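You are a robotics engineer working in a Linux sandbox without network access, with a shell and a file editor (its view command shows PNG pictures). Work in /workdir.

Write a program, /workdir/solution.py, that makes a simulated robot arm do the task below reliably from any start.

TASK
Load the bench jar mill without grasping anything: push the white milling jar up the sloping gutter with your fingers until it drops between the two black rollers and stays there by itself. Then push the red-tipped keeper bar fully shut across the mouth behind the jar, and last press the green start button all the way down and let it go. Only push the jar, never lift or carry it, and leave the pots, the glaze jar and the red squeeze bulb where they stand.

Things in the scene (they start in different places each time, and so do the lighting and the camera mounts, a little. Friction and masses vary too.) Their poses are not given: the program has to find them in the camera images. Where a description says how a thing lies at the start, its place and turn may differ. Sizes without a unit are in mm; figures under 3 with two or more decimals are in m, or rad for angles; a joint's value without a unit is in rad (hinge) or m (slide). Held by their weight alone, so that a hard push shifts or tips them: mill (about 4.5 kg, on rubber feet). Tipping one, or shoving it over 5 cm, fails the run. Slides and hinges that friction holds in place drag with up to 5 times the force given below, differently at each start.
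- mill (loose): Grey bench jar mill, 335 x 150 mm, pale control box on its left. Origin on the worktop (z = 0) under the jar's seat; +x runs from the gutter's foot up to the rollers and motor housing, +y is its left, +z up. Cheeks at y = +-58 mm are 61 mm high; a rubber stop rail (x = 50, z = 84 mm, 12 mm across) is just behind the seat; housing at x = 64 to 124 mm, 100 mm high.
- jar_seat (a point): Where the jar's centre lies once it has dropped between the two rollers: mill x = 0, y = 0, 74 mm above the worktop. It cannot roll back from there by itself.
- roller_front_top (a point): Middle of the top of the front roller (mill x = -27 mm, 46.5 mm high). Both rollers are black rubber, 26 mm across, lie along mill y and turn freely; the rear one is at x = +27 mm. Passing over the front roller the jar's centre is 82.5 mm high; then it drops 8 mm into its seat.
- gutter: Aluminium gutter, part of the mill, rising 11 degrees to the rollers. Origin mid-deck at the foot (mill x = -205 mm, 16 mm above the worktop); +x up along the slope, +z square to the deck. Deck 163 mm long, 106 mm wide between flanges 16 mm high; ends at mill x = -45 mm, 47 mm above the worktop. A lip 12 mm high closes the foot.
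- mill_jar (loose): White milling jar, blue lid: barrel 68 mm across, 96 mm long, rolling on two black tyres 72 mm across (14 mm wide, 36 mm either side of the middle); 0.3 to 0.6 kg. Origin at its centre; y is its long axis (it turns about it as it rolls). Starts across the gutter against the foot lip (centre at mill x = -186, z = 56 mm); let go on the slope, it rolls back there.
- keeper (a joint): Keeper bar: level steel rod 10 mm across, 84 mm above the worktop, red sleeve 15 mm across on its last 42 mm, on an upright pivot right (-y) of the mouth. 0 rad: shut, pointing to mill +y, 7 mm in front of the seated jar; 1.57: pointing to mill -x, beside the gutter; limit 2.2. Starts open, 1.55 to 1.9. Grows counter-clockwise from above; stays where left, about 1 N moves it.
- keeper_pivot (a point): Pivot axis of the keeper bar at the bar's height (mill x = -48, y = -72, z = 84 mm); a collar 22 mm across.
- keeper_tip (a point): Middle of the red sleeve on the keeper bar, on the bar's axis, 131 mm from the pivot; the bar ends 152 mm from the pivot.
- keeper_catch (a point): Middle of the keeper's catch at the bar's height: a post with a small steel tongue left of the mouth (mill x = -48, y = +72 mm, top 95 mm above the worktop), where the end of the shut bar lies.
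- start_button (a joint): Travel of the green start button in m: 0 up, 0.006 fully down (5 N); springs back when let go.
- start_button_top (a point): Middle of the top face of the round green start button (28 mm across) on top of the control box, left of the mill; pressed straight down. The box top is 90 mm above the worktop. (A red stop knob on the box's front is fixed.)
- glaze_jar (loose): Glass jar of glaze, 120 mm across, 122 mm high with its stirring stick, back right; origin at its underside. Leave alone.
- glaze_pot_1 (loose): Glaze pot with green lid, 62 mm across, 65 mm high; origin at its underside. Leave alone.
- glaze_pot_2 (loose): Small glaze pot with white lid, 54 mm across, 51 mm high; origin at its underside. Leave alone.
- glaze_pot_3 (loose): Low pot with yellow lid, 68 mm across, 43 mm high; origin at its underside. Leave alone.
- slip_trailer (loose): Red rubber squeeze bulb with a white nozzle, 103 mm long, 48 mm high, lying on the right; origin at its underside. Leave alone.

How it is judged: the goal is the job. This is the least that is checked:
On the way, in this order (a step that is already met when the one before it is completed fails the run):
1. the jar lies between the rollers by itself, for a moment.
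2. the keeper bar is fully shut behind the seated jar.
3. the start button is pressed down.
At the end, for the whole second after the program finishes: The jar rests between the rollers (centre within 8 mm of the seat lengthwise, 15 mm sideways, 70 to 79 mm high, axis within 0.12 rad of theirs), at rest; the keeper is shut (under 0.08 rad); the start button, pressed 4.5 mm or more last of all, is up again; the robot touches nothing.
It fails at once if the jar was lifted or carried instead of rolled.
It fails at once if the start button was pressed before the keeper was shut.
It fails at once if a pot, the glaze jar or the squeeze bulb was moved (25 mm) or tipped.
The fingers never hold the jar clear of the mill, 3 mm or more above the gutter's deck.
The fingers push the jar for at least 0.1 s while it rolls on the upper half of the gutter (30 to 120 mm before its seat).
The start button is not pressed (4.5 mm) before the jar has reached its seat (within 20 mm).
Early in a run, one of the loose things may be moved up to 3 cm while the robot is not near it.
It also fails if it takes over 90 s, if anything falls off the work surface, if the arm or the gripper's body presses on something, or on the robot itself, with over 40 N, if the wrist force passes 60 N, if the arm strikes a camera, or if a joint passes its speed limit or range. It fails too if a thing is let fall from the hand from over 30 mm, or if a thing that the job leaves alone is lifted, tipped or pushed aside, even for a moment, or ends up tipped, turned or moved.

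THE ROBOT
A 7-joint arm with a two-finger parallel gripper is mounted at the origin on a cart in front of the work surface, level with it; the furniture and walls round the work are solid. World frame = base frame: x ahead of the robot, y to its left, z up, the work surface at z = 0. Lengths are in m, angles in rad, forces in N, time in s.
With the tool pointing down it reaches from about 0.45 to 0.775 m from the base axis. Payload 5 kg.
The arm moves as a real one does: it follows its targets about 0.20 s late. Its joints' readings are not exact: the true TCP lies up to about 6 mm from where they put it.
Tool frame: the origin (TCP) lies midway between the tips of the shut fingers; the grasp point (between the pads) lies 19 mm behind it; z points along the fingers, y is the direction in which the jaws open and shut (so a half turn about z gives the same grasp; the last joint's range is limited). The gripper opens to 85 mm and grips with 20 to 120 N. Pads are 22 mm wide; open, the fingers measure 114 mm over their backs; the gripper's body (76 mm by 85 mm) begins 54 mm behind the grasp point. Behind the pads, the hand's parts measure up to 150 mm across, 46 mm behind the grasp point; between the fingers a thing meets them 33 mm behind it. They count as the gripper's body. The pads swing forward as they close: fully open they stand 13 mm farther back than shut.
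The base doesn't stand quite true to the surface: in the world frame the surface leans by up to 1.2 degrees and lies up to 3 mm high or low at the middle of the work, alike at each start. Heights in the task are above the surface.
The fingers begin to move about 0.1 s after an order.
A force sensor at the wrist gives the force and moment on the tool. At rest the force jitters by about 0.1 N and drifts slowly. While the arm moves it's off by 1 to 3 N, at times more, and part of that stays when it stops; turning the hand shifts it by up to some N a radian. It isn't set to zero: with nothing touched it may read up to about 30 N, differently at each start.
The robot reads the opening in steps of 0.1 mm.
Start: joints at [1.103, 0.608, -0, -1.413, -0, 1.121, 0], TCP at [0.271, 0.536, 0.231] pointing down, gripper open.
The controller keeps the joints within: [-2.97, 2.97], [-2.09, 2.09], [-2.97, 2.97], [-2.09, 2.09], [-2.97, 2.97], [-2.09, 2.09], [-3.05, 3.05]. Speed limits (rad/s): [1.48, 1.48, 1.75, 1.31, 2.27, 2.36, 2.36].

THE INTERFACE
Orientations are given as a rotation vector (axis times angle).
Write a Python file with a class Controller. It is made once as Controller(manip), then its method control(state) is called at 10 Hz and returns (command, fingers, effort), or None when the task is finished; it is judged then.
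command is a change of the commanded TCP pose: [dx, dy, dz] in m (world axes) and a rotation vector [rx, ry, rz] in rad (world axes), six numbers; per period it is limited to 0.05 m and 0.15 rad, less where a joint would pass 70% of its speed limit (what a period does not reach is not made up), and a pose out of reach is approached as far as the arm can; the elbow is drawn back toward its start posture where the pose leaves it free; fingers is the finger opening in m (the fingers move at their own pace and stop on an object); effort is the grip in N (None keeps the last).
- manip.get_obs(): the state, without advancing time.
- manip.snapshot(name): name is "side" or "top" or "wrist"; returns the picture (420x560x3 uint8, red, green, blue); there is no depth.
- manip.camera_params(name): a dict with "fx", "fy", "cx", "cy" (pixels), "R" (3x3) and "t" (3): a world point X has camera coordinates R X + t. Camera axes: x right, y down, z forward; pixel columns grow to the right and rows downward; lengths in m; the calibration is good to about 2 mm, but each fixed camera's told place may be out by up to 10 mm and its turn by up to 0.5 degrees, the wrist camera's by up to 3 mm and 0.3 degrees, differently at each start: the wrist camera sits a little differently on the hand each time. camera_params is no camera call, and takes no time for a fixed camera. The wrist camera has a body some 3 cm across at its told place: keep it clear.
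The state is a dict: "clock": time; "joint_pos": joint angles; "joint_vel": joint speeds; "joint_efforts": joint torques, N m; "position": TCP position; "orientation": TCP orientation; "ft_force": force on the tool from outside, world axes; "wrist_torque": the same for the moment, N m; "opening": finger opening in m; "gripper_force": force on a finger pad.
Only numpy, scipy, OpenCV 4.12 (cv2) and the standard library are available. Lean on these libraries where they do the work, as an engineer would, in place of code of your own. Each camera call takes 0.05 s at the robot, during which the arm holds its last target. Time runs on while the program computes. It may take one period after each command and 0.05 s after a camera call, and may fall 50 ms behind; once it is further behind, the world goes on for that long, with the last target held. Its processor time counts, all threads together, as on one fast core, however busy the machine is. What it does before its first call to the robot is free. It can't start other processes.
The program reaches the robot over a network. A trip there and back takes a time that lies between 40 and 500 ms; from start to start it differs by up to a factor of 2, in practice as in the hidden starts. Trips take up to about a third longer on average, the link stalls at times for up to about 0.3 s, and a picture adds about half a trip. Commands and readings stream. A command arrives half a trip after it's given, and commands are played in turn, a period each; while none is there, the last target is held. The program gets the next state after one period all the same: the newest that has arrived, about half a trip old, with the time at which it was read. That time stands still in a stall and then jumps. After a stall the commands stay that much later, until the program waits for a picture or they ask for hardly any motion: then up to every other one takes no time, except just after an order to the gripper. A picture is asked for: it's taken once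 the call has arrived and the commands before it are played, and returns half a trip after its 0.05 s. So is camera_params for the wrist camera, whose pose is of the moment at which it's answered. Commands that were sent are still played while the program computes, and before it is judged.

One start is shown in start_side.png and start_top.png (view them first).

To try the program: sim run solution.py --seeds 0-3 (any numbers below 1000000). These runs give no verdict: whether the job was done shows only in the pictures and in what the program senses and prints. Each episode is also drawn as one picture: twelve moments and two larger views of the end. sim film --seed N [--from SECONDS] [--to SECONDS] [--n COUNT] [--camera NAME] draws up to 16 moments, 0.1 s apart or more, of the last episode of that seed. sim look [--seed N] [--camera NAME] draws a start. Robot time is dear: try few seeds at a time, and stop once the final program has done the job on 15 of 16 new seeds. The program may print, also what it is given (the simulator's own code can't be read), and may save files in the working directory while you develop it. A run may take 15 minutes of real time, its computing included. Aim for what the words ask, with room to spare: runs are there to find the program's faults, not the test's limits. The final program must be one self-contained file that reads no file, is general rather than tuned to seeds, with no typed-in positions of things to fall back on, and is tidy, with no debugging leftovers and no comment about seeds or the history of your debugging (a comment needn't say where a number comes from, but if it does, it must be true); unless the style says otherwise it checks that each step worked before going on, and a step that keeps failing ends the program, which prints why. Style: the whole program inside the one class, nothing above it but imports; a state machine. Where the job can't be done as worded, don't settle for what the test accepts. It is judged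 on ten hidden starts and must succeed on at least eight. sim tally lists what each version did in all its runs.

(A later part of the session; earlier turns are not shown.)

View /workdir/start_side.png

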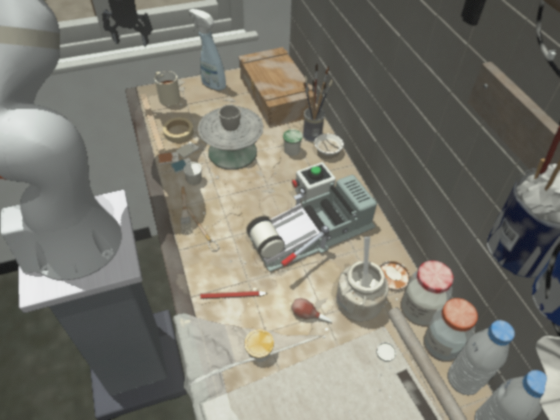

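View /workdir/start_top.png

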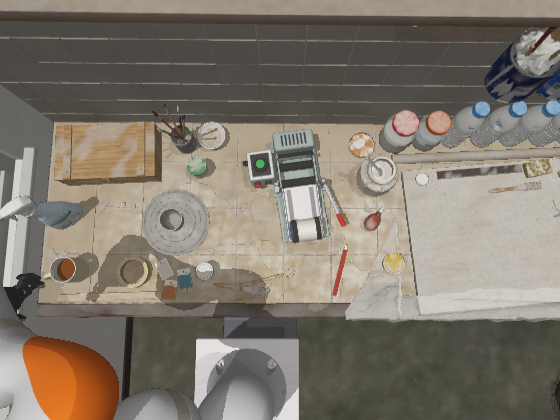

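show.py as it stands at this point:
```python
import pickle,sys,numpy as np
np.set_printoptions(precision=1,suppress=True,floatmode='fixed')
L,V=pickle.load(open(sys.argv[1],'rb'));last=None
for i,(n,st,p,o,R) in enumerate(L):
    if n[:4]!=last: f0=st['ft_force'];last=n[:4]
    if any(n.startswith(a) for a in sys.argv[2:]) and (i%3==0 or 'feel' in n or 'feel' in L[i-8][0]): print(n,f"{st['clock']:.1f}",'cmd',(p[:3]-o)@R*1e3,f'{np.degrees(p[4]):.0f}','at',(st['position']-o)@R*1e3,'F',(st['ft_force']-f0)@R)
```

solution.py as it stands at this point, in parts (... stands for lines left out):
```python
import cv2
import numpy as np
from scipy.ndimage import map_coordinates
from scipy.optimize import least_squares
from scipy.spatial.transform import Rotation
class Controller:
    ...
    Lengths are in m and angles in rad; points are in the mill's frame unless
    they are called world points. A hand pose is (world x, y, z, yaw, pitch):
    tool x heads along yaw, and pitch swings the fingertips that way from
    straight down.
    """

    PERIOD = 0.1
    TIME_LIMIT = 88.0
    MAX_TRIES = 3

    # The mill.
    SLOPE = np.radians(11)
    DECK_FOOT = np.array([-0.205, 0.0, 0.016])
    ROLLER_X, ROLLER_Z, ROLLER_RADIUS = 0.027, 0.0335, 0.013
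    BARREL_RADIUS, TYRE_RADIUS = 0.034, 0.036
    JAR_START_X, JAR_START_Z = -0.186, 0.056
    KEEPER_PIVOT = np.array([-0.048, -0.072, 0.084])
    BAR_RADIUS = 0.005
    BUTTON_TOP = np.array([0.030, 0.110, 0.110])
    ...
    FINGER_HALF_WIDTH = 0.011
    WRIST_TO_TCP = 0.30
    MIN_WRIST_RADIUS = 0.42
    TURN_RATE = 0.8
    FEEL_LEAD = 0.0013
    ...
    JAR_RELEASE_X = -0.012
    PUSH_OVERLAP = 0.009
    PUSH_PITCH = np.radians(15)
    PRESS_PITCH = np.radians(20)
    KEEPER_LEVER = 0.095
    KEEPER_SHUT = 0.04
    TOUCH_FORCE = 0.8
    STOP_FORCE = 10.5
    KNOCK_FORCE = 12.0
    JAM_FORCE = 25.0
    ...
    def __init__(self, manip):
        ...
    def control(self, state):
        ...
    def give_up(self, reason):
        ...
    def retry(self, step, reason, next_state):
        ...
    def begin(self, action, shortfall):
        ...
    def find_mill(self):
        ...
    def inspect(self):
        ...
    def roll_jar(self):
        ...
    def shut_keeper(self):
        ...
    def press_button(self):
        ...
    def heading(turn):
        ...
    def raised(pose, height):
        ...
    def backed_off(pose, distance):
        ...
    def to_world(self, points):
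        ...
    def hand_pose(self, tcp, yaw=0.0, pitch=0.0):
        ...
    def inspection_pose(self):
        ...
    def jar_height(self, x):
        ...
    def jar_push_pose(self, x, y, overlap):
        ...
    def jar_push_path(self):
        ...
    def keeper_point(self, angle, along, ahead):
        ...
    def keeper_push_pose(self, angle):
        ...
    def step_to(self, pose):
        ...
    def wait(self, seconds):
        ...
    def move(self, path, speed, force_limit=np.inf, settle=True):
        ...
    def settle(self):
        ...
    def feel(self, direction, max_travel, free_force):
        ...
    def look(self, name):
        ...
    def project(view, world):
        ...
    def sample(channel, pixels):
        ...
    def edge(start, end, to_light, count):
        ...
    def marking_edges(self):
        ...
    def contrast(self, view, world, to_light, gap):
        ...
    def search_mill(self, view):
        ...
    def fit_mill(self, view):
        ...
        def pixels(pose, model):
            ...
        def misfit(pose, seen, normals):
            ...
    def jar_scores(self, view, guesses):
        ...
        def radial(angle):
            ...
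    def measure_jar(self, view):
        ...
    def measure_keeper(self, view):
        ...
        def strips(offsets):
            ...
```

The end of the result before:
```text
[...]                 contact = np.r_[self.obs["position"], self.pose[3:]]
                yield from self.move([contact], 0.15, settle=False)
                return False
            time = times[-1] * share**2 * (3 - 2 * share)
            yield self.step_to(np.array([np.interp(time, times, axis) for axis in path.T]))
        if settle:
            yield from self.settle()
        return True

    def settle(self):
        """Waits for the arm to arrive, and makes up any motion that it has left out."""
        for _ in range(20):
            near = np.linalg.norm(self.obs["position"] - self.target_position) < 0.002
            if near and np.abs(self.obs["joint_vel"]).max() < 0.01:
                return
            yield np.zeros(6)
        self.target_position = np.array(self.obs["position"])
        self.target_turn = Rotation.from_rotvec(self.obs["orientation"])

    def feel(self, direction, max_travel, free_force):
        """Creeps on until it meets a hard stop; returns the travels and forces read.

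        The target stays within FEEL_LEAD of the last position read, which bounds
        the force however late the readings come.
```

```bash
cd /workdir; sim run solution.py --seeds 104-115 | grep -v drawn; sim tally; python3 -c "
import cv2,glob,numpy as np
F=[cv2.imread(glob.glob(f'pics/film_*_{s}.png')[0]) for s in range(100,116)]
im=[cv2.resize(f[675:,:600],(480,360)) for f in F]
cv2.imwrite('d/a.png',np.vstack([np.hstack(im[i:i+4]) for i in range(0,16,4)]))
im=[cv2.resize(np.hstack([f[40:200,95:235],f[490:650,995:1135],cv2.absdiff(f[40:200,95:235],f[490:650,995:1135])]),None,fx=1.15,fy=1.15) for f in F]
cv2.imwrite('d/b.png',np.vstack([np.hstack(im[i:i+4]) for i in range(0,16,4)]))"
```

View /workdir/d/a.png

View /workdir/d/b.png

```text
seed 104: ran (58.24 s)
  peaks (forces smoothed over 0.04 s; joint_speed as a share of its limit): {'wrist_N': 21.0, 'joint_speed': 0.5}
  printed:
    Done: jar seated, keeper shut, start button pressed and released.
seed 105: ran (57.88 s)
  peaks (forces smoothed over 0.04 s; joint_speed as a share of its limit): {'wrist_N': 19.61, 'joint_speed': 0.56}
  printed:
    Done: jar seated, keeper shut, start button pressed and released.
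seed 106: ran (58.46 s)
  peaks (forces smoothed over 0.04 s; joint_speed as a share of its limit): {'wrist_N': 20.24, 'joint_speed': 0.5}
  printed:
    Done: jar seated, keeper shut, start button pressed and released.
seed 107: ran (58.65 s, 0.05 s of it while the program computed)
  peaks (forces smoothed over 0.04 s; joint_speed as a share of its limit): {'wrist_N': 22.01, 'joint_speed': 0.5}
  printed:
    Done: jar seated, keeper shut, start button pressed and released.
seed 108: ran (56.89 s)
  peaks (forces smoothed over 0.04 s; joint_speed as a share of its limit): {'wrist_N': 20.03, 'joint_speed': 0.52}
  printed:
    Done: jar seated, keeper shut, start button pressed and released.
seed 109: ran (47.36 s)
  peaks (forces smoothed over 0.04 s; joint_speed as a share of its limit): {'wrist_N': 54.53, 'joint_speed': 0.45}
  printed:
    roll_jar: the jar is not in its seat; trying again.
    roll_jar: the jar is not in its seat; trying again.
    Stopped: roll_jar keeps failing: the jar is not in its seat.
seed 110: stopped at 38.01 s: the force at the wrist passed 60 N (38.01 s)
  peaks (forces smoothed over 0.04 s; joint_speed as a share of its limit): {'wrist_N': 60.15, 'joint_speed': 0.49}
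  printed:
    roll_jar: the jar is not in its seat; trying again.
    roll_jar: the jar is not in its seat; trying again.
seed 111: ran (61.83 s)
  peaks (forces smoothed over 0.04 s; joint_speed as a share of its limit): {'wrist_N': 21.52, 'joint_speed': 0.48}
  printed:
    Done: jar seated, keeper shut, start button pressed and released.
seed 112: ran (56.96 s, 0.05 s of it while the program computed)
  peaks (forces smoothed over 0.04 s; joint_speed as a share of its limit): {'wrist_N': 18.2, 'joint_speed': 0.49}
  printed:
    Done: jar seated, keeper shut, start button pressed and released.
seed 113: ran (55.63 s)
  peaks (forces smoothed over 0.04 s; joint_speed as a share of its limit): {'wrist_N': 18.74, 'joint_speed': 0.54}
  printed:
    Done: jar seated, keeper shut, start button pressed and released.
seed 114: ran (59.46 s)
  peaks (forces smoothed over 0.04 s; joint_speed as a share of its limit): {'wrist_N': 20.53, 'joint_speed': 0.49}
  printed:
    Done: jar seated, keeper shut, start button pressed and released.
seed 115: ran (44.48 s)
  peaks (forces smoothed over 0.04 s; joint_speed as a share of its limit): {'wrist_N': 38.23, 'joint_speed': 0.47}
  printed:
    roll_jar: the jar is not in its seat; trying again.
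    roll_jar: the jar is not in its seat; trying again.
    Stopped: roll_jar keeps failing: the jar is not in its seat.
12 run
version 1, probe0.py: 1 runs, on seeds 1; peak wrist force 0 N, highest fall 0 mm, largest shift of a thing to be left alone 0 mm
version 2, probe1.py: 1 runs, on seeds 1; peak wrist force 1 N, highest fall 0 mm, largest shift of a thing to be left alone 0 mm
version 3, dbg.py: 1 runs, on seeds 2; peak wrist force 18 N, highest fall 1 mm, largest shift of a thing to be left alone 0 mm
version 4, dbg.py: 3 runs, on seeds 11,20,35; peak wrist force 21 N, highest fall 1 mm, largest shift of a thing to be left alone 0 mm
version 5, stress.py: 1 runs, on seeds 11; peak wrist force 17 N, highest fall 1 mm, largest shift of a thing to be left alone 0 mm
version 6, stress.py: 1 runs, on seeds 3; peak wrist force 7 N, highest fall 0 mm, largest shift of a thing to be left alone 0 mm
version 7, solution.py as it stands: 16 runs, on seeds 100-115; peak wrist force 60 N, highest fall 1 mm, largest shift of a thing to be left alone 0 mm
```

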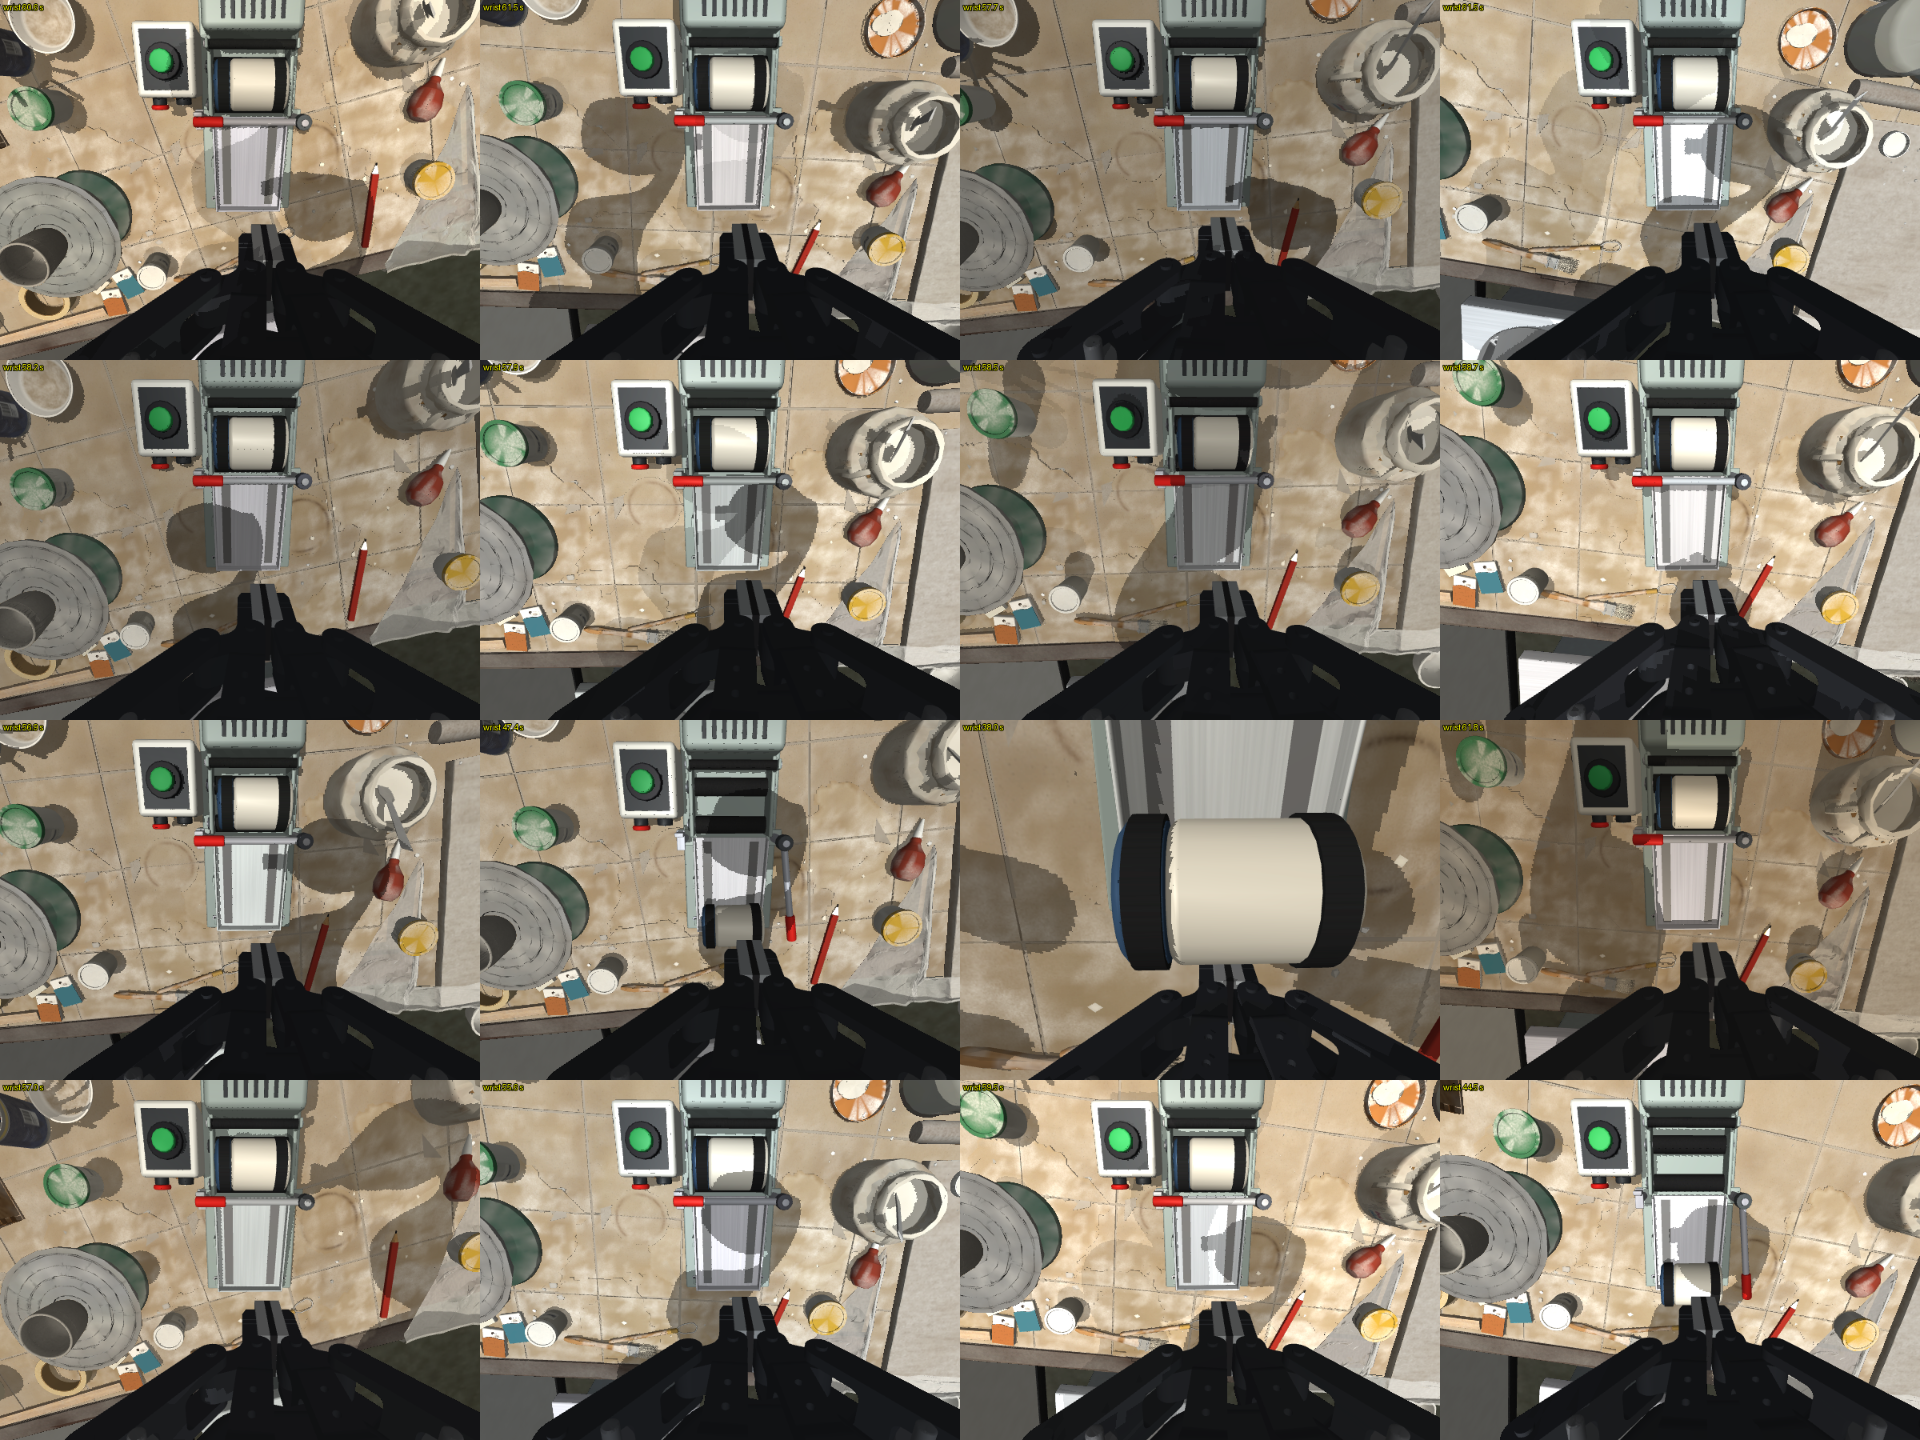

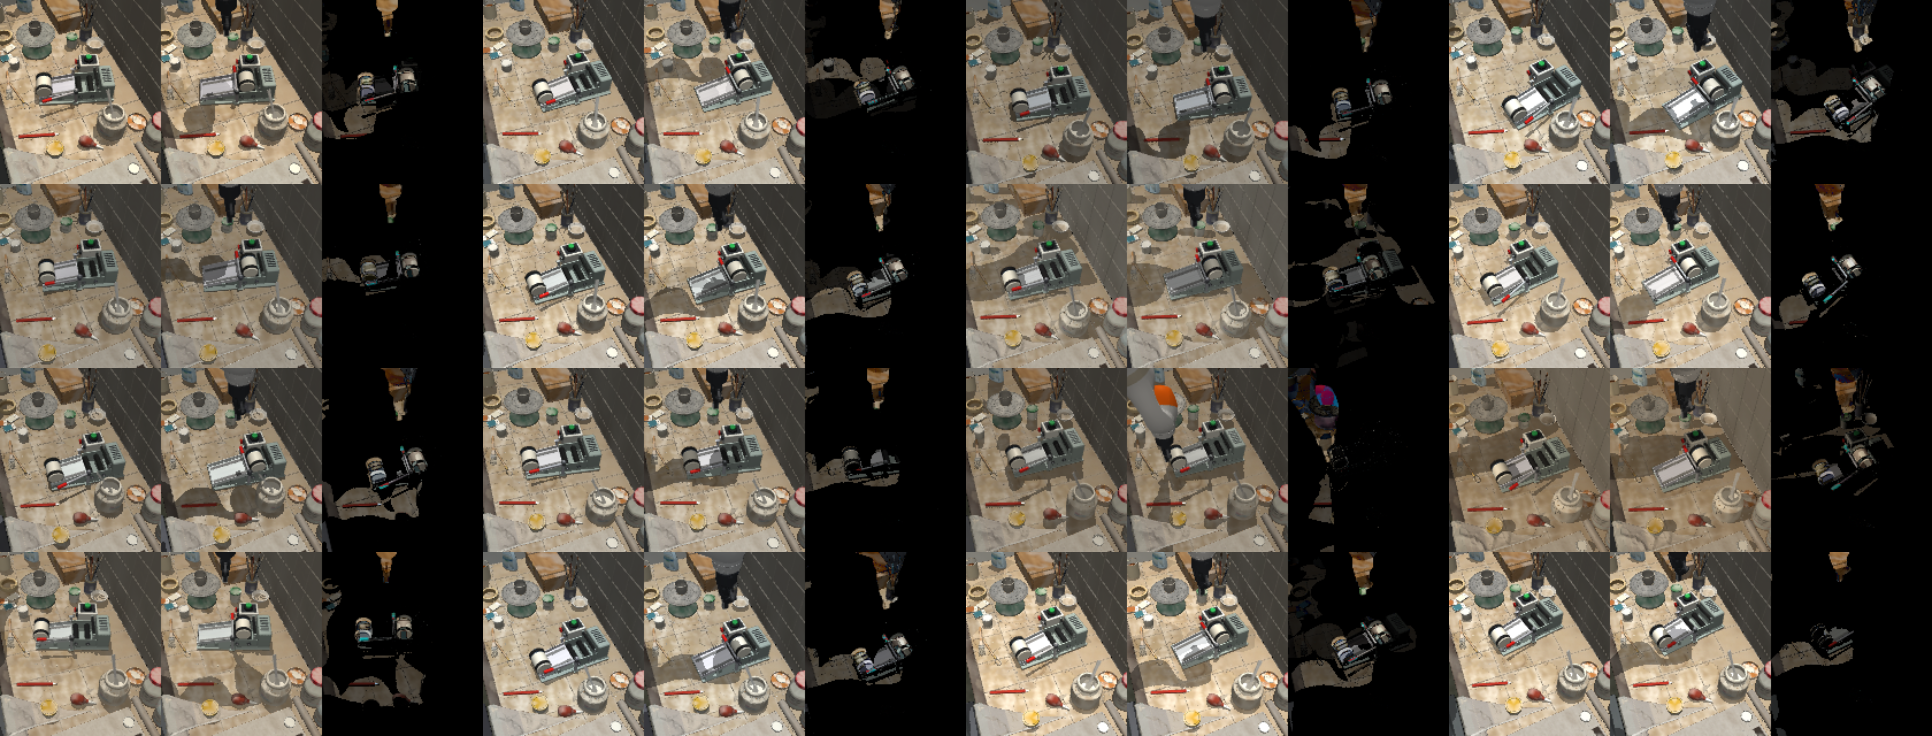

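```bash
cd /workdir; cat solution.py wrap.txt | sed 's/TIME_LIMIT = 88.0/TIME_LIMIT = 17/' > stress.py; sed -i 's/i%3==0/i%int(__import__("os").environ.get("K",3))==0/' show.py; for s in 109 110 115; do sim run stress.py --seeds $s; K=1 python3 show.py $(ls -t d/run*|head -1) roll | tail -36|head -28; done
```

```text
seed 109: ran (18.62 s)
  peaks (forces smoothed over 0.04 s; joint_speed as a share of its limit): {'wrist_N': 40.79, 'joint_speed': 0.45}
  printed:
    8.0 inspect mill [ 0.6365 -0.1341 -0.0013] [-0.0103 -0.0035 -0.0954] jar [-0.186 -0.003  0.   ] [0.8113]
       keeper 1.7300000000000018
    11.1 roll_jar mill [ 0.6365 -0.1341 -0.0013] [-0.0103 -0.0035 -0.0954] jar [-0.187 -0.003  0.   ] [0.9609]
    Stopped: out of time in roll_jar.
    d/run_8739.pkl maxq [1.1  0.65 0.29 2.08 0.13 1.31 0.27] rollF [30.5  8.1 23.4]
seed 109 drawn, picture: /workdir/pics/film_25_109.png
1 run
roll_jar 13.4 cmd [-245.9    2.3   36.8] -3 at [-245.9    2.2   44.3] F [-0.0 -0.5 -0.5]
roll_jar 13.5 cmd [-245.9    2.3   36.8] -3 at [-245.9    2.3   40.6] F [ 0.4 -0.8 -0.1]
roll_jar 13.6 cmd [-245.9    2.3   36.8] -3 at [-246.0    2.3   38.4] F [ 0.4 -0.1  0.1]
roll_jar 13.7 cmd [-245.9    2.3   36.8] -3 at [-246.0    2.3   37.4] F [ 0.4 -0.2  0.2]
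roll_jar 13.8 cmd [-245.8    2.3   36.8] -3 at [-246.0    2.3   37.0] F [ 0.4 -0.3  0.4]
roll_jar 13.9 cmd [-245.4    2.3   36.8] -3 at [-245.9    2.3   36.9] F [ 0.6 -0.3  0.2]
roll_jar 14.0 cmd [-244.8    2.3   36.8] -3 at [-245.9    2.3   36.8] F [ 0.3 -0.1  0.3]
roll_jar 14.1 cmd [-243.9    2.3   36.8] -3 at [-245.9    2.3   36.8] F [0.7 0.1 0.2]
roll_jar 14.2 cmd [-242.8    2.3   36.9] -2 at [-245.9    2.3   36.8] F [0.3 0.1 0.2]
roll_jar 14.3 cmd [-241.5    2.3   36.9] -2 at [-245.8    2.3   36.8] F [ 0.6 -0.1 -0.1]
roll_jar 14.4 cmd [-239.9    2.3   37.0] -2 at [-245.6    2.3   36.8] F [ 0.2 -0.6  0.4]
roll_jar 14.5 cmd [-238.2    2.3   37.0] -2 at [-245.2    2.3   36.8] F [ 0.4 -0.3  0.0]
roll_jar 14.6 cmd [-236.2    2.3   37.0] -1 at [-244.4    2.3   36.8] F [ 0.6 -0.2  0.7]
roll_jar 14.7 cmd [-234.1    2.3   37.0] -1 at [-243.4    2.3   36.9] F [ 0.8 -0.1  0.4]
roll_jar 14.8 cmd [-231.8    2.2   37.2] -0 at [-242.2    2.3   36.9] F [ 0.0 -0.5  0.5]
roll_jar 14.9 cmd [-229.4    1.7   37.8] 0 at [-240.8    2.3   36.9] F [ 0.4 -0.1  0.6]
roll_jar 15.0 cmd [-226.9    1.0   38.6] 1 at [-239.4    2.3   37.0] F [1.1 0.1 0.2]
roll_jar 15.1 cmd [-224.3    0.2   39.4] 1 at [-237.9    2.3   37.0] F [ 0.7 -0.5  0.4]
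roll_jar 15.2 cmd [-221.6   -0.6   40.1] 2 at [-235.4    2.3   37.0] F [ 0.3 -0.6  0.5]
roll_jar 15.3 cmd [-218.7   -1.4   41.0] 2 at [-233.6    2.2   37.2] F [-6.4  0.1  6.3]
roll_jar 15.4 cmd [-225.7    0.3   39.2] 2 at [-232.6    2.1   37.4] F [-23.3   3.0  19.8]
roll_jar 15.5 cmd [-232.6    2.1   37.4] 2 at [-231.7    1.9   37.8] F [-29.3   3.4  22.8]
roll_jar 15.6 cmd [-232.5    2.2   37.2] 1 at [-228.7    1.2   38.4] F [-8.4  1.0  8.5]
roll_jar 15.7 cmd [-235.2    2.3   37.0] -1 at [-224.0    0.0   39.5] F [-6.9  1.4  5.8]
roll_jar 15.8 cmd [-240.1    2.3   37.0] -2 at [-222.3   -0.5   40.0] F [-2.9  0.8  3.7]
roll_jar 15.9 cmd [-244.2    2.3   36.8] -3 at [-223.3   -0.2   39.7] F [ 1.3 -0.4  0.7]
roll_jar 16.0 cmd [-245.9    2.3   36.8] -3 at [-226.7    0.7   38.6] F [-1.5 -0.4 -0.2]
roll_jar 16.1 cmd [-245.9    2.3   36.8] -3 at [-229.7    1.5   37.6] F [ 0.0 -0.2 -0.5]
seed 110: ran (18.54 s)
  peaks (forces smoothed over 0.04 s; joint_speed as a share of its limit): {'wrist_N': 40.05, 'joint_speed': 0.43}
  printed:
    7.7 inspect mill [ 0.648  -0.0964  0.0005] [-0.0081 -0.0066  0.0085] jar [-0.186  0.     0.   ] [0.9701]
       keeper 1.7980000000000018
    10.5 roll_jar mill [ 0.648  -0.0964  0.0005] [-0.0081 -0.0066  0.0085] jar [-0.187  0.     0.   ] [0.9472]
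    Stopped: out of time in roll_jar.
    d/run_6221.pkl maxq [1.1  0.64 0.28 2.08 0.12 1.31 0.28] rollF [35.9  9.4 27.8]
seed 110 drawn, picture: /workdir/pics/film_26_110.png
1 run
roll_jar 13.4 cmd [-243.6    4.3   37.8] -2 at [-245.6    4.3   37.7] F [0.3 0.1 0.4]
roll_jar 13.5 cmd [-242.5    4.3   37.8] -1 at [-245.5    4.3   37.7] F [0.5 0.2 0.4]
roll_jar 13.7 cmd [-241.1    4.3   37.8] -1 at [-245.2    4.4   37.7] F [ 0.1 -0.1  0.2]
roll_jar 13.7 cmd [-239.6    4.3   37.8] -1 at [-244.9    4.3   37.8] F [0.1 0.1 0.1]
roll_jar 13.8 cmd [-237.9    4.3   37.9] -0 at [-244.1    4.3   37.8] F [0.2 0.1 0.3]
roll_jar 13.9 cmd [-235.9    4.3   37.9] -0 at [-243.3    4.3   37.8] F [-0.1 -0.0  0.3]
roll_jar 14.0 cmd [-233.8    4.3   38.0] 0 at [-242.2    4.3   37.8] F [ 0.7 -0.1 -0.2]
roll_jar 14.1 cmd [-231.5    4.3   38.2] 1 at [-240.9    4.3   37.8] F [ 0.2 -0.2 -0.6]
roll_jar 14.1 cmd [-229.1    3.9   38.7] 1 at [-240.9    4.3   37.8] F [ 0.2 -0.2 -0.6]
roll_jar 14.3 cmd [-226.6    3.2   39.4] 2 at [-237.3    4.3   37.9] F [ 0.5 -0.4  0.1]
roll_jar 14.4 cmd [-223.9    2.6   40.0] 2 at [-235.5    4.3   38.0] F [ 0.0 -0.3  0.0]
roll_jar 14.6 cmd [-221.1    1.9   40.7] 3 at [-233.3    4.3   38.1] F [ 0.6 -0.3  0.2]
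roll_jar 14.6 cmd [-218.2    1.2   41.4] 3 at [-231.2    4.1   38.4] F [ 0.9  0.6 -0.4]
roll_jar 14.8 cmd [-224.0    2.6   40.1] 3 at [-229.9    3.9   38.7] F [-19.1   3.6  15.5]
roll_jar 14.8 cmd [-229.9    3.9   38.7] 3 at [-229.0    3.8   39.1] F [-33.5   7.2  27.2]
roll_jar 14.9 cmd [-228.8    3.8   38.8] 2 at [-224.9    2.8   39.8] F [-8.7  0.8  6.7]
roll_jar 15.0 cmd [-233.1    4.3   38.1] 0 at [-222.2    2.1   40.5] F [-8.8  0.8  6.6]
roll_jar 15.1 cmd [-238.8    4.3   37.8] -1 at [-222.3    2.2   40.5] F [-0.3 -0.6  0.5]
roll_jar 15.2 cmd [-243.6    4.3   37.8] -2 at [-226.0    3.0   39.6] F [-1.0  0.0 -0.9]
roll_jar 15.3 cmd [-245.6    4.3   37.7] -2 at [-227.8    3.5   39.1] F [-1.2  0.0 -0.6]
roll_jar 15.4 cmd [-245.6    4.3   37.7] -2 at [-230.8    4.0   38.5] F [ 0.1 -0.3  0.6]
roll_jar 15.6 cmd [-245.6    4.3   37.7] -2 at [-234.9    4.2   38.1] F [0.4 0.1 0.2]
roll_jar 15.6 cmd [-245.6    4.3   37.7] -2 at [-238.7    4.3   37.9] F [ 0.5  0.4 -0.1]
roll_jar 15.8 cmd [-245.6    4.3   37.7] -2 at [-242.7    4.3   37.8] F [-0.5  0.4 -0.2]
roll_jar 15.8 cmd [-245.6    4.3   37.7] -2 at [-244.4    4.3   37.7] F [ 0.1 -0.0  0.2]
roll_jar 15.9 cmd [-245.6    4.3   37.7] -2 at [-245.0    4.3   37.7] F [ 0.0 -0.0  0.1]
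roll_jar 16.0 cmd [-248.0    4.3   37.7] -2 at [-245.4    4.3   37.7] F [0.3 0.4 0.3]
roll_jar 16.1 cmd [-253.6    4.3   38.9] -2 at [-245.5    4.3   37.7] F [0.4 0.5 0.1]
seed 115: ran (18.62 s)
  peaks (forces smoothed over 0.04 s; joint_speed as a share of its limit): {'wrist_N': 37.01, 'joint_speed': 0.44}
  printed:
    7.7 inspect mill [ 0.6476 -0.0535 -0.0028] [-0.0005 -0.0165  0.198 ] jar [-0.185 -0.004  0.025] [0.8085]
       keeper 1.7020000000000017
    10.6 roll_jar mill [ 0.6476 -0.0535 -0.0028] [-0.0005 -0.0165  0.198 ] jar [-0.187 -0.004  0.   ] [0.9823]
    Stopped: out of time in inspect.
    d/run_6286.pkl maxq [1.1  0.65 0.25 2.07 0.11 1.31 0.49] rollF [34.7 10.1 28.1]
seed 115 drawn, picture: /workdir/pics/film_27_115.png
1 run
roll_jar 13.4 cmd [-243.1   -0.6   38.9] -1 at [-244.3   -0.6   38.9] F [0.0 0.2 0.3]
roll_jar 13.5 cmd [-242.2   -0.6   39.0] -1 at [-244.3   -0.6   38.9] F [-0.2  0.2  0.1]
roll_jar 13.6 cmd [-241.1   -0.6   39.0] -0 at [-244.2   -0.6   38.9] F [-0.0  0.2  0.1]
roll_jar 13.7 cmd [-239.7   -0.6   39.1] -0 at [-244.0   -0.6   38.9] F [-0.2  0.1  0.4]
roll_jar 13.8 cmd [-238.2   -0.6   39.1] 0 at [-243.7   -0.6   38.9] F [-0.3  0.2 -0.2]
roll_jar 13.9 cmd [-236.4   -0.6   39.2] 0 at [-243.0   -0.6   38.9] F [-0.4 -0.1 -0.2]
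roll_jar 14.0 cmd [-234.4   -0.6   39.3] 1 at [-242.2   -0.6   39.0] F [-0.2 -0.1 -0.2]
roll_jar 14.1 cmd [-232.3   -0.6   39.4] 1 at [-241.1   -0.6   39.0] F [-0.5 -0.1  0.1]
roll_jar 14.2 cmd [-229.9   -0.7   39.5] 2 at [-239.9   -0.6   39.1] F [-0.4  0.5 -0.1]
roll_jar 14.3 cmd [-227.4   -1.0   39.8] 2 at [-238.3   -0.6   39.1] F [-0.8  0.2 -0.7]
roll_jar 14.4 cmd [-224.8   -1.6   40.4] 3 at [-236.6   -0.6   39.2] F [-0.4 -0.3 -0.3]
roll_jar 14.5 cmd [-222.1   -2.1   41.0] 3 at [-234.6   -0.6   39.3] F [-0.4 -0.1 -0.4]
roll_jar 14.6 cmd [-219.2   -2.6   41.6] 4 at [-233.3   -0.5   39.3] F [-16.1  -1.3  13.1]
roll_jar 14.7 cmd [-225.8   -1.6   40.5] 4 at [-232.5   -0.5   39.4] F [-33.8  -2.4  27.7]
roll_jar 14.8 cmd [-232.5   -0.5   39.4] 4 at [-229.3   -0.8   39.7] F [-18.7   1.7  14.9]
roll_jar 14.9 cmd [-231.5   -0.6   39.4] 2 at [-226.4   -1.2   40.2] F [-14.4   2.7  11.5]
roll_jar 15.0 cmd [-233.9   -0.6   39.3] 1 at [-223.5   -1.8   40.7] F [-5.7  0.5  5.0]
roll_jar 15.1 cmd [-238.6   -0.6   39.1] 0 at [-222.9   -2.0   40.9] F [ 0.2 -0.3 -0.4]
roll_jar 15.1 cmd [-242.6   -0.6   39.0] -1 at [-222.9   -2.0   40.9] F [ 0.2 -0.3 -0.4]
roll_jar 15.3 cmd [-244.3   -0.6   38.9] -1 at [-229.6   -1.0   39.8] F [-1.3 -0.5 -0.3]
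roll_jar 15.4 cmd [-244.3   -0.6   38.9] -1 at [-231.3   -0.7   39.5] F [-0.2 -0.2  0.2]
roll_jar 15.5 cmd [-244.3   -0.6   38.9] -1 at [-233.9   -0.6   39.3] F [ 0.3 -0.5 -0.2]
roll_jar 15.6 cmd [-244.3   -0.6   38.9] -1 at [-238.0   -0.6   39.1] F [-0.2  0.9 -0.1]
roll_jar 15.7 cmd [-244.3   -0.6   38.9] -1 at [-240.9   -0.6   39.0] F [ 0.5 -0.4 -0.1]
roll_jar 15.8 cmd [-244.3   -0.6   38.9] -1 at [-242.9   -0.6   38.9] F [-0.1 -0.2 -0.2]
roll_jar 15.9 cmd [-244.3   -0.6   38.9] -1 at [-243.7   -0.6   38.9] F [ 0.1 -0.2  0.4]
roll_jar 16.0 cmd [-246.7   -0.6   38.9] -1 at [-244.1   -0.6   38.9] F [0.1 0.2 0.1]
roll_jar 16.1 cmd [-252.2   -0.6   40.2] -1 at [-244.2   -0.6   38.9] F [0.0 0.1 0.1]
```

```bash
cd /workdir; (cat solution.py wrap.txt; cat <<'E'
    def roll_jar(s):
        x,y,_=s.jar
        k=2*np.pi/0.02
        def ramp(u):
            f=np.interp(u,[-0.006,0.054],[1,0])**2; return 0.016*f-0.008,0.009+0.015*f
        styles={'eight':(lambda u:(0.007*np.sin(k*u),0.010+np.sin(2*k*u)/(2*k)),0.03),'zig':(lambda u:(0.007*np.sin(k*u),0.010),0.03),'ramp':(ramp,0.018),'plain':(lambda u:(0,0.009),0.018)}
        first=True
        for name,rad in [('eight',.42),('zig',.42),('ramp',.42),('eight',.475),('zig',.475),('ramp',.475),('plain',.42)]:
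            s.MIN_WRIST_RADIUS=rad;fn,v=styles[name]
            U=np.arange(-0.012,0.04,0.0005)
            path=np.array([s.jar_push_pose(x+u,y+fn(u)[0],fn(u)[1]) for u in U])
            if first: yield from s.move([s.raised(path[0],0.08)],0.18,settle=False);first=False
            yield from s.move(path[:1],0.06)
            i=len(s.log);f0=s.obs['ft_force']
            ok=yield from s.move(path,v,30)
            F=np.array([np.linalg.norm(l[1]['ft_force']-f0) for l in s.log[i:]])
            print(name,rad,'pitch %.0f'%np.degrees(path[24,4]),ok,F.round().astype(int).tolist())
            s.measure_jar(s.look('wrist'))
            yield from s.move(path[:1],0.04)
        return 'done'
E
) > stress.py; sim run stress.py --seeds 115
```

```text
seed 115: ran (55.84 s)
  peaks (forces smoothed over 0.04 s; joint_speed as a share of its limit): {'wrist_N': 58.13, 'joint_speed': 0.44}
  printed:
    7.7 inspect mill [ 0.6476 -0.0535 -0.0028] [-0.0005 -0.0165  0.198 ] jar [-0.185 -0.004  0.025] [0.8085]
       keeper 1.7020000000000017
    eight 0.42 pitch 2 True [0, 0, 0, 0, 0, 0, 0, 0, 0, 0, 1, 1, 0, 1, 3, 3, 3, 2, 7, 3, 3, 2, 5, 3, 3, 2, 2, 5, 3, 2, 3, 2, 2, 3, 3, 2, 2, 2, 2]
    15.8 roll_jar mill [ 0.6476 -0.0535 -0.0028] [-0.0005 -0.0165  0.198 ] jar [-0.144 -0.007  0.   ] [0.7679]
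    zig 0.42 pitch 2 True [0, 0, 0, 0, 0, 1, 0, 0, 1, 1, 1, 1, 1, 3, 3, 2, 4, 7, 4, 2, 2, 3, 3, 2, 2, 2, 4, 4, 3, 2, 2, 3, 4, 3, 3, 2, 2, 2]
    22.4 roll_jar mill [ 0.6476 -0.0535 -0.0028] [-0.0005 -0.0165  0.198 ] jar [-0.144 -0.007  0.   ] [0.7646]
    ramp 0.42 pitch 2 True [0, 0, 0, 0, 0, 0, 0, 1, 1, 1, 1, 0, 1, 2, 4, 4, 3, 3, 4, 5, 5, 5, 5, 4, 4, 4, 4, 5, 4, 4, 4, 4, 4, 4, 4, 4, 4, 3, 4, 4]
    30.1 roll_jar mill [ 0.6476 -0.0535 -0.0028] [-0.0005 -0.0165  0.198 ] jar [-0.145 -0.006  0.   ] [0.7872]
    eight 0.475 pitch -10 False [0, 0, 0, 0, 0, 1, 1, 0, 1, 0, 1, 1, 1, 4, 9, 12, 12, 13, 27, 43, 27, 18]
    36.5 roll_jar mill [ 0.6476 -0.0535 -0.0028] [-0.0005 -0.0165  0.198 ] jar [-0.179 -0.002  0.025] [0.9213]
    zig 0.475 pitch -10 False [0, 1, 0, 1, 1, 1, 0, 0, 1, 1, 1, 1, 1, 11, 9, 6, 9, 35, 59, 15]
    40.5 roll_jar mill [ 0.6476 -0.0535 -0.0028] [-0.0005 -0.0165  0.198 ] jar [-0.178 -0.002  0.   ] [0.9231]
    ramp 0.475 pitch -11 False [0, 0, 0, 0, 1, 1, 0, 0, 0, 1, 1, 1, 4, 9, 15, 22, 32, 41]
    45.0 roll_jar mill [ 0.6476 -0.0535 -0.0028] [-0.0005 -0.0165  0.198 ] jar [-0.184 -0.006  0.025] [0.8126]
    plain 0.42 pitch 2 True [0, 0, 0, 0, 1, 0, 1, 1, 1, 1, 1, 1, 4, 21, 30, 27, 6, 9, 10, 9, 10, 9, 9, 9, 8, 8, 8, 8, 7, 7, 7, 7, 7, 7, 7, 7, 7]
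    51.7 roll_jar mill [ 0.6476 -0.0535 -0.0028] [-0.0005 -0.0165  0.198 ] jar [-0.145 -0.007  0.   ] [0.8784]
    d/run_6286.pkl maxq [1.1  0.73 0.25 2.05 0.11 1.31 0.54] rollF [44.1 27.5 41.4]
seed 115 drawn, picture: /workdir/pics/film_28_115.png
1 run
```

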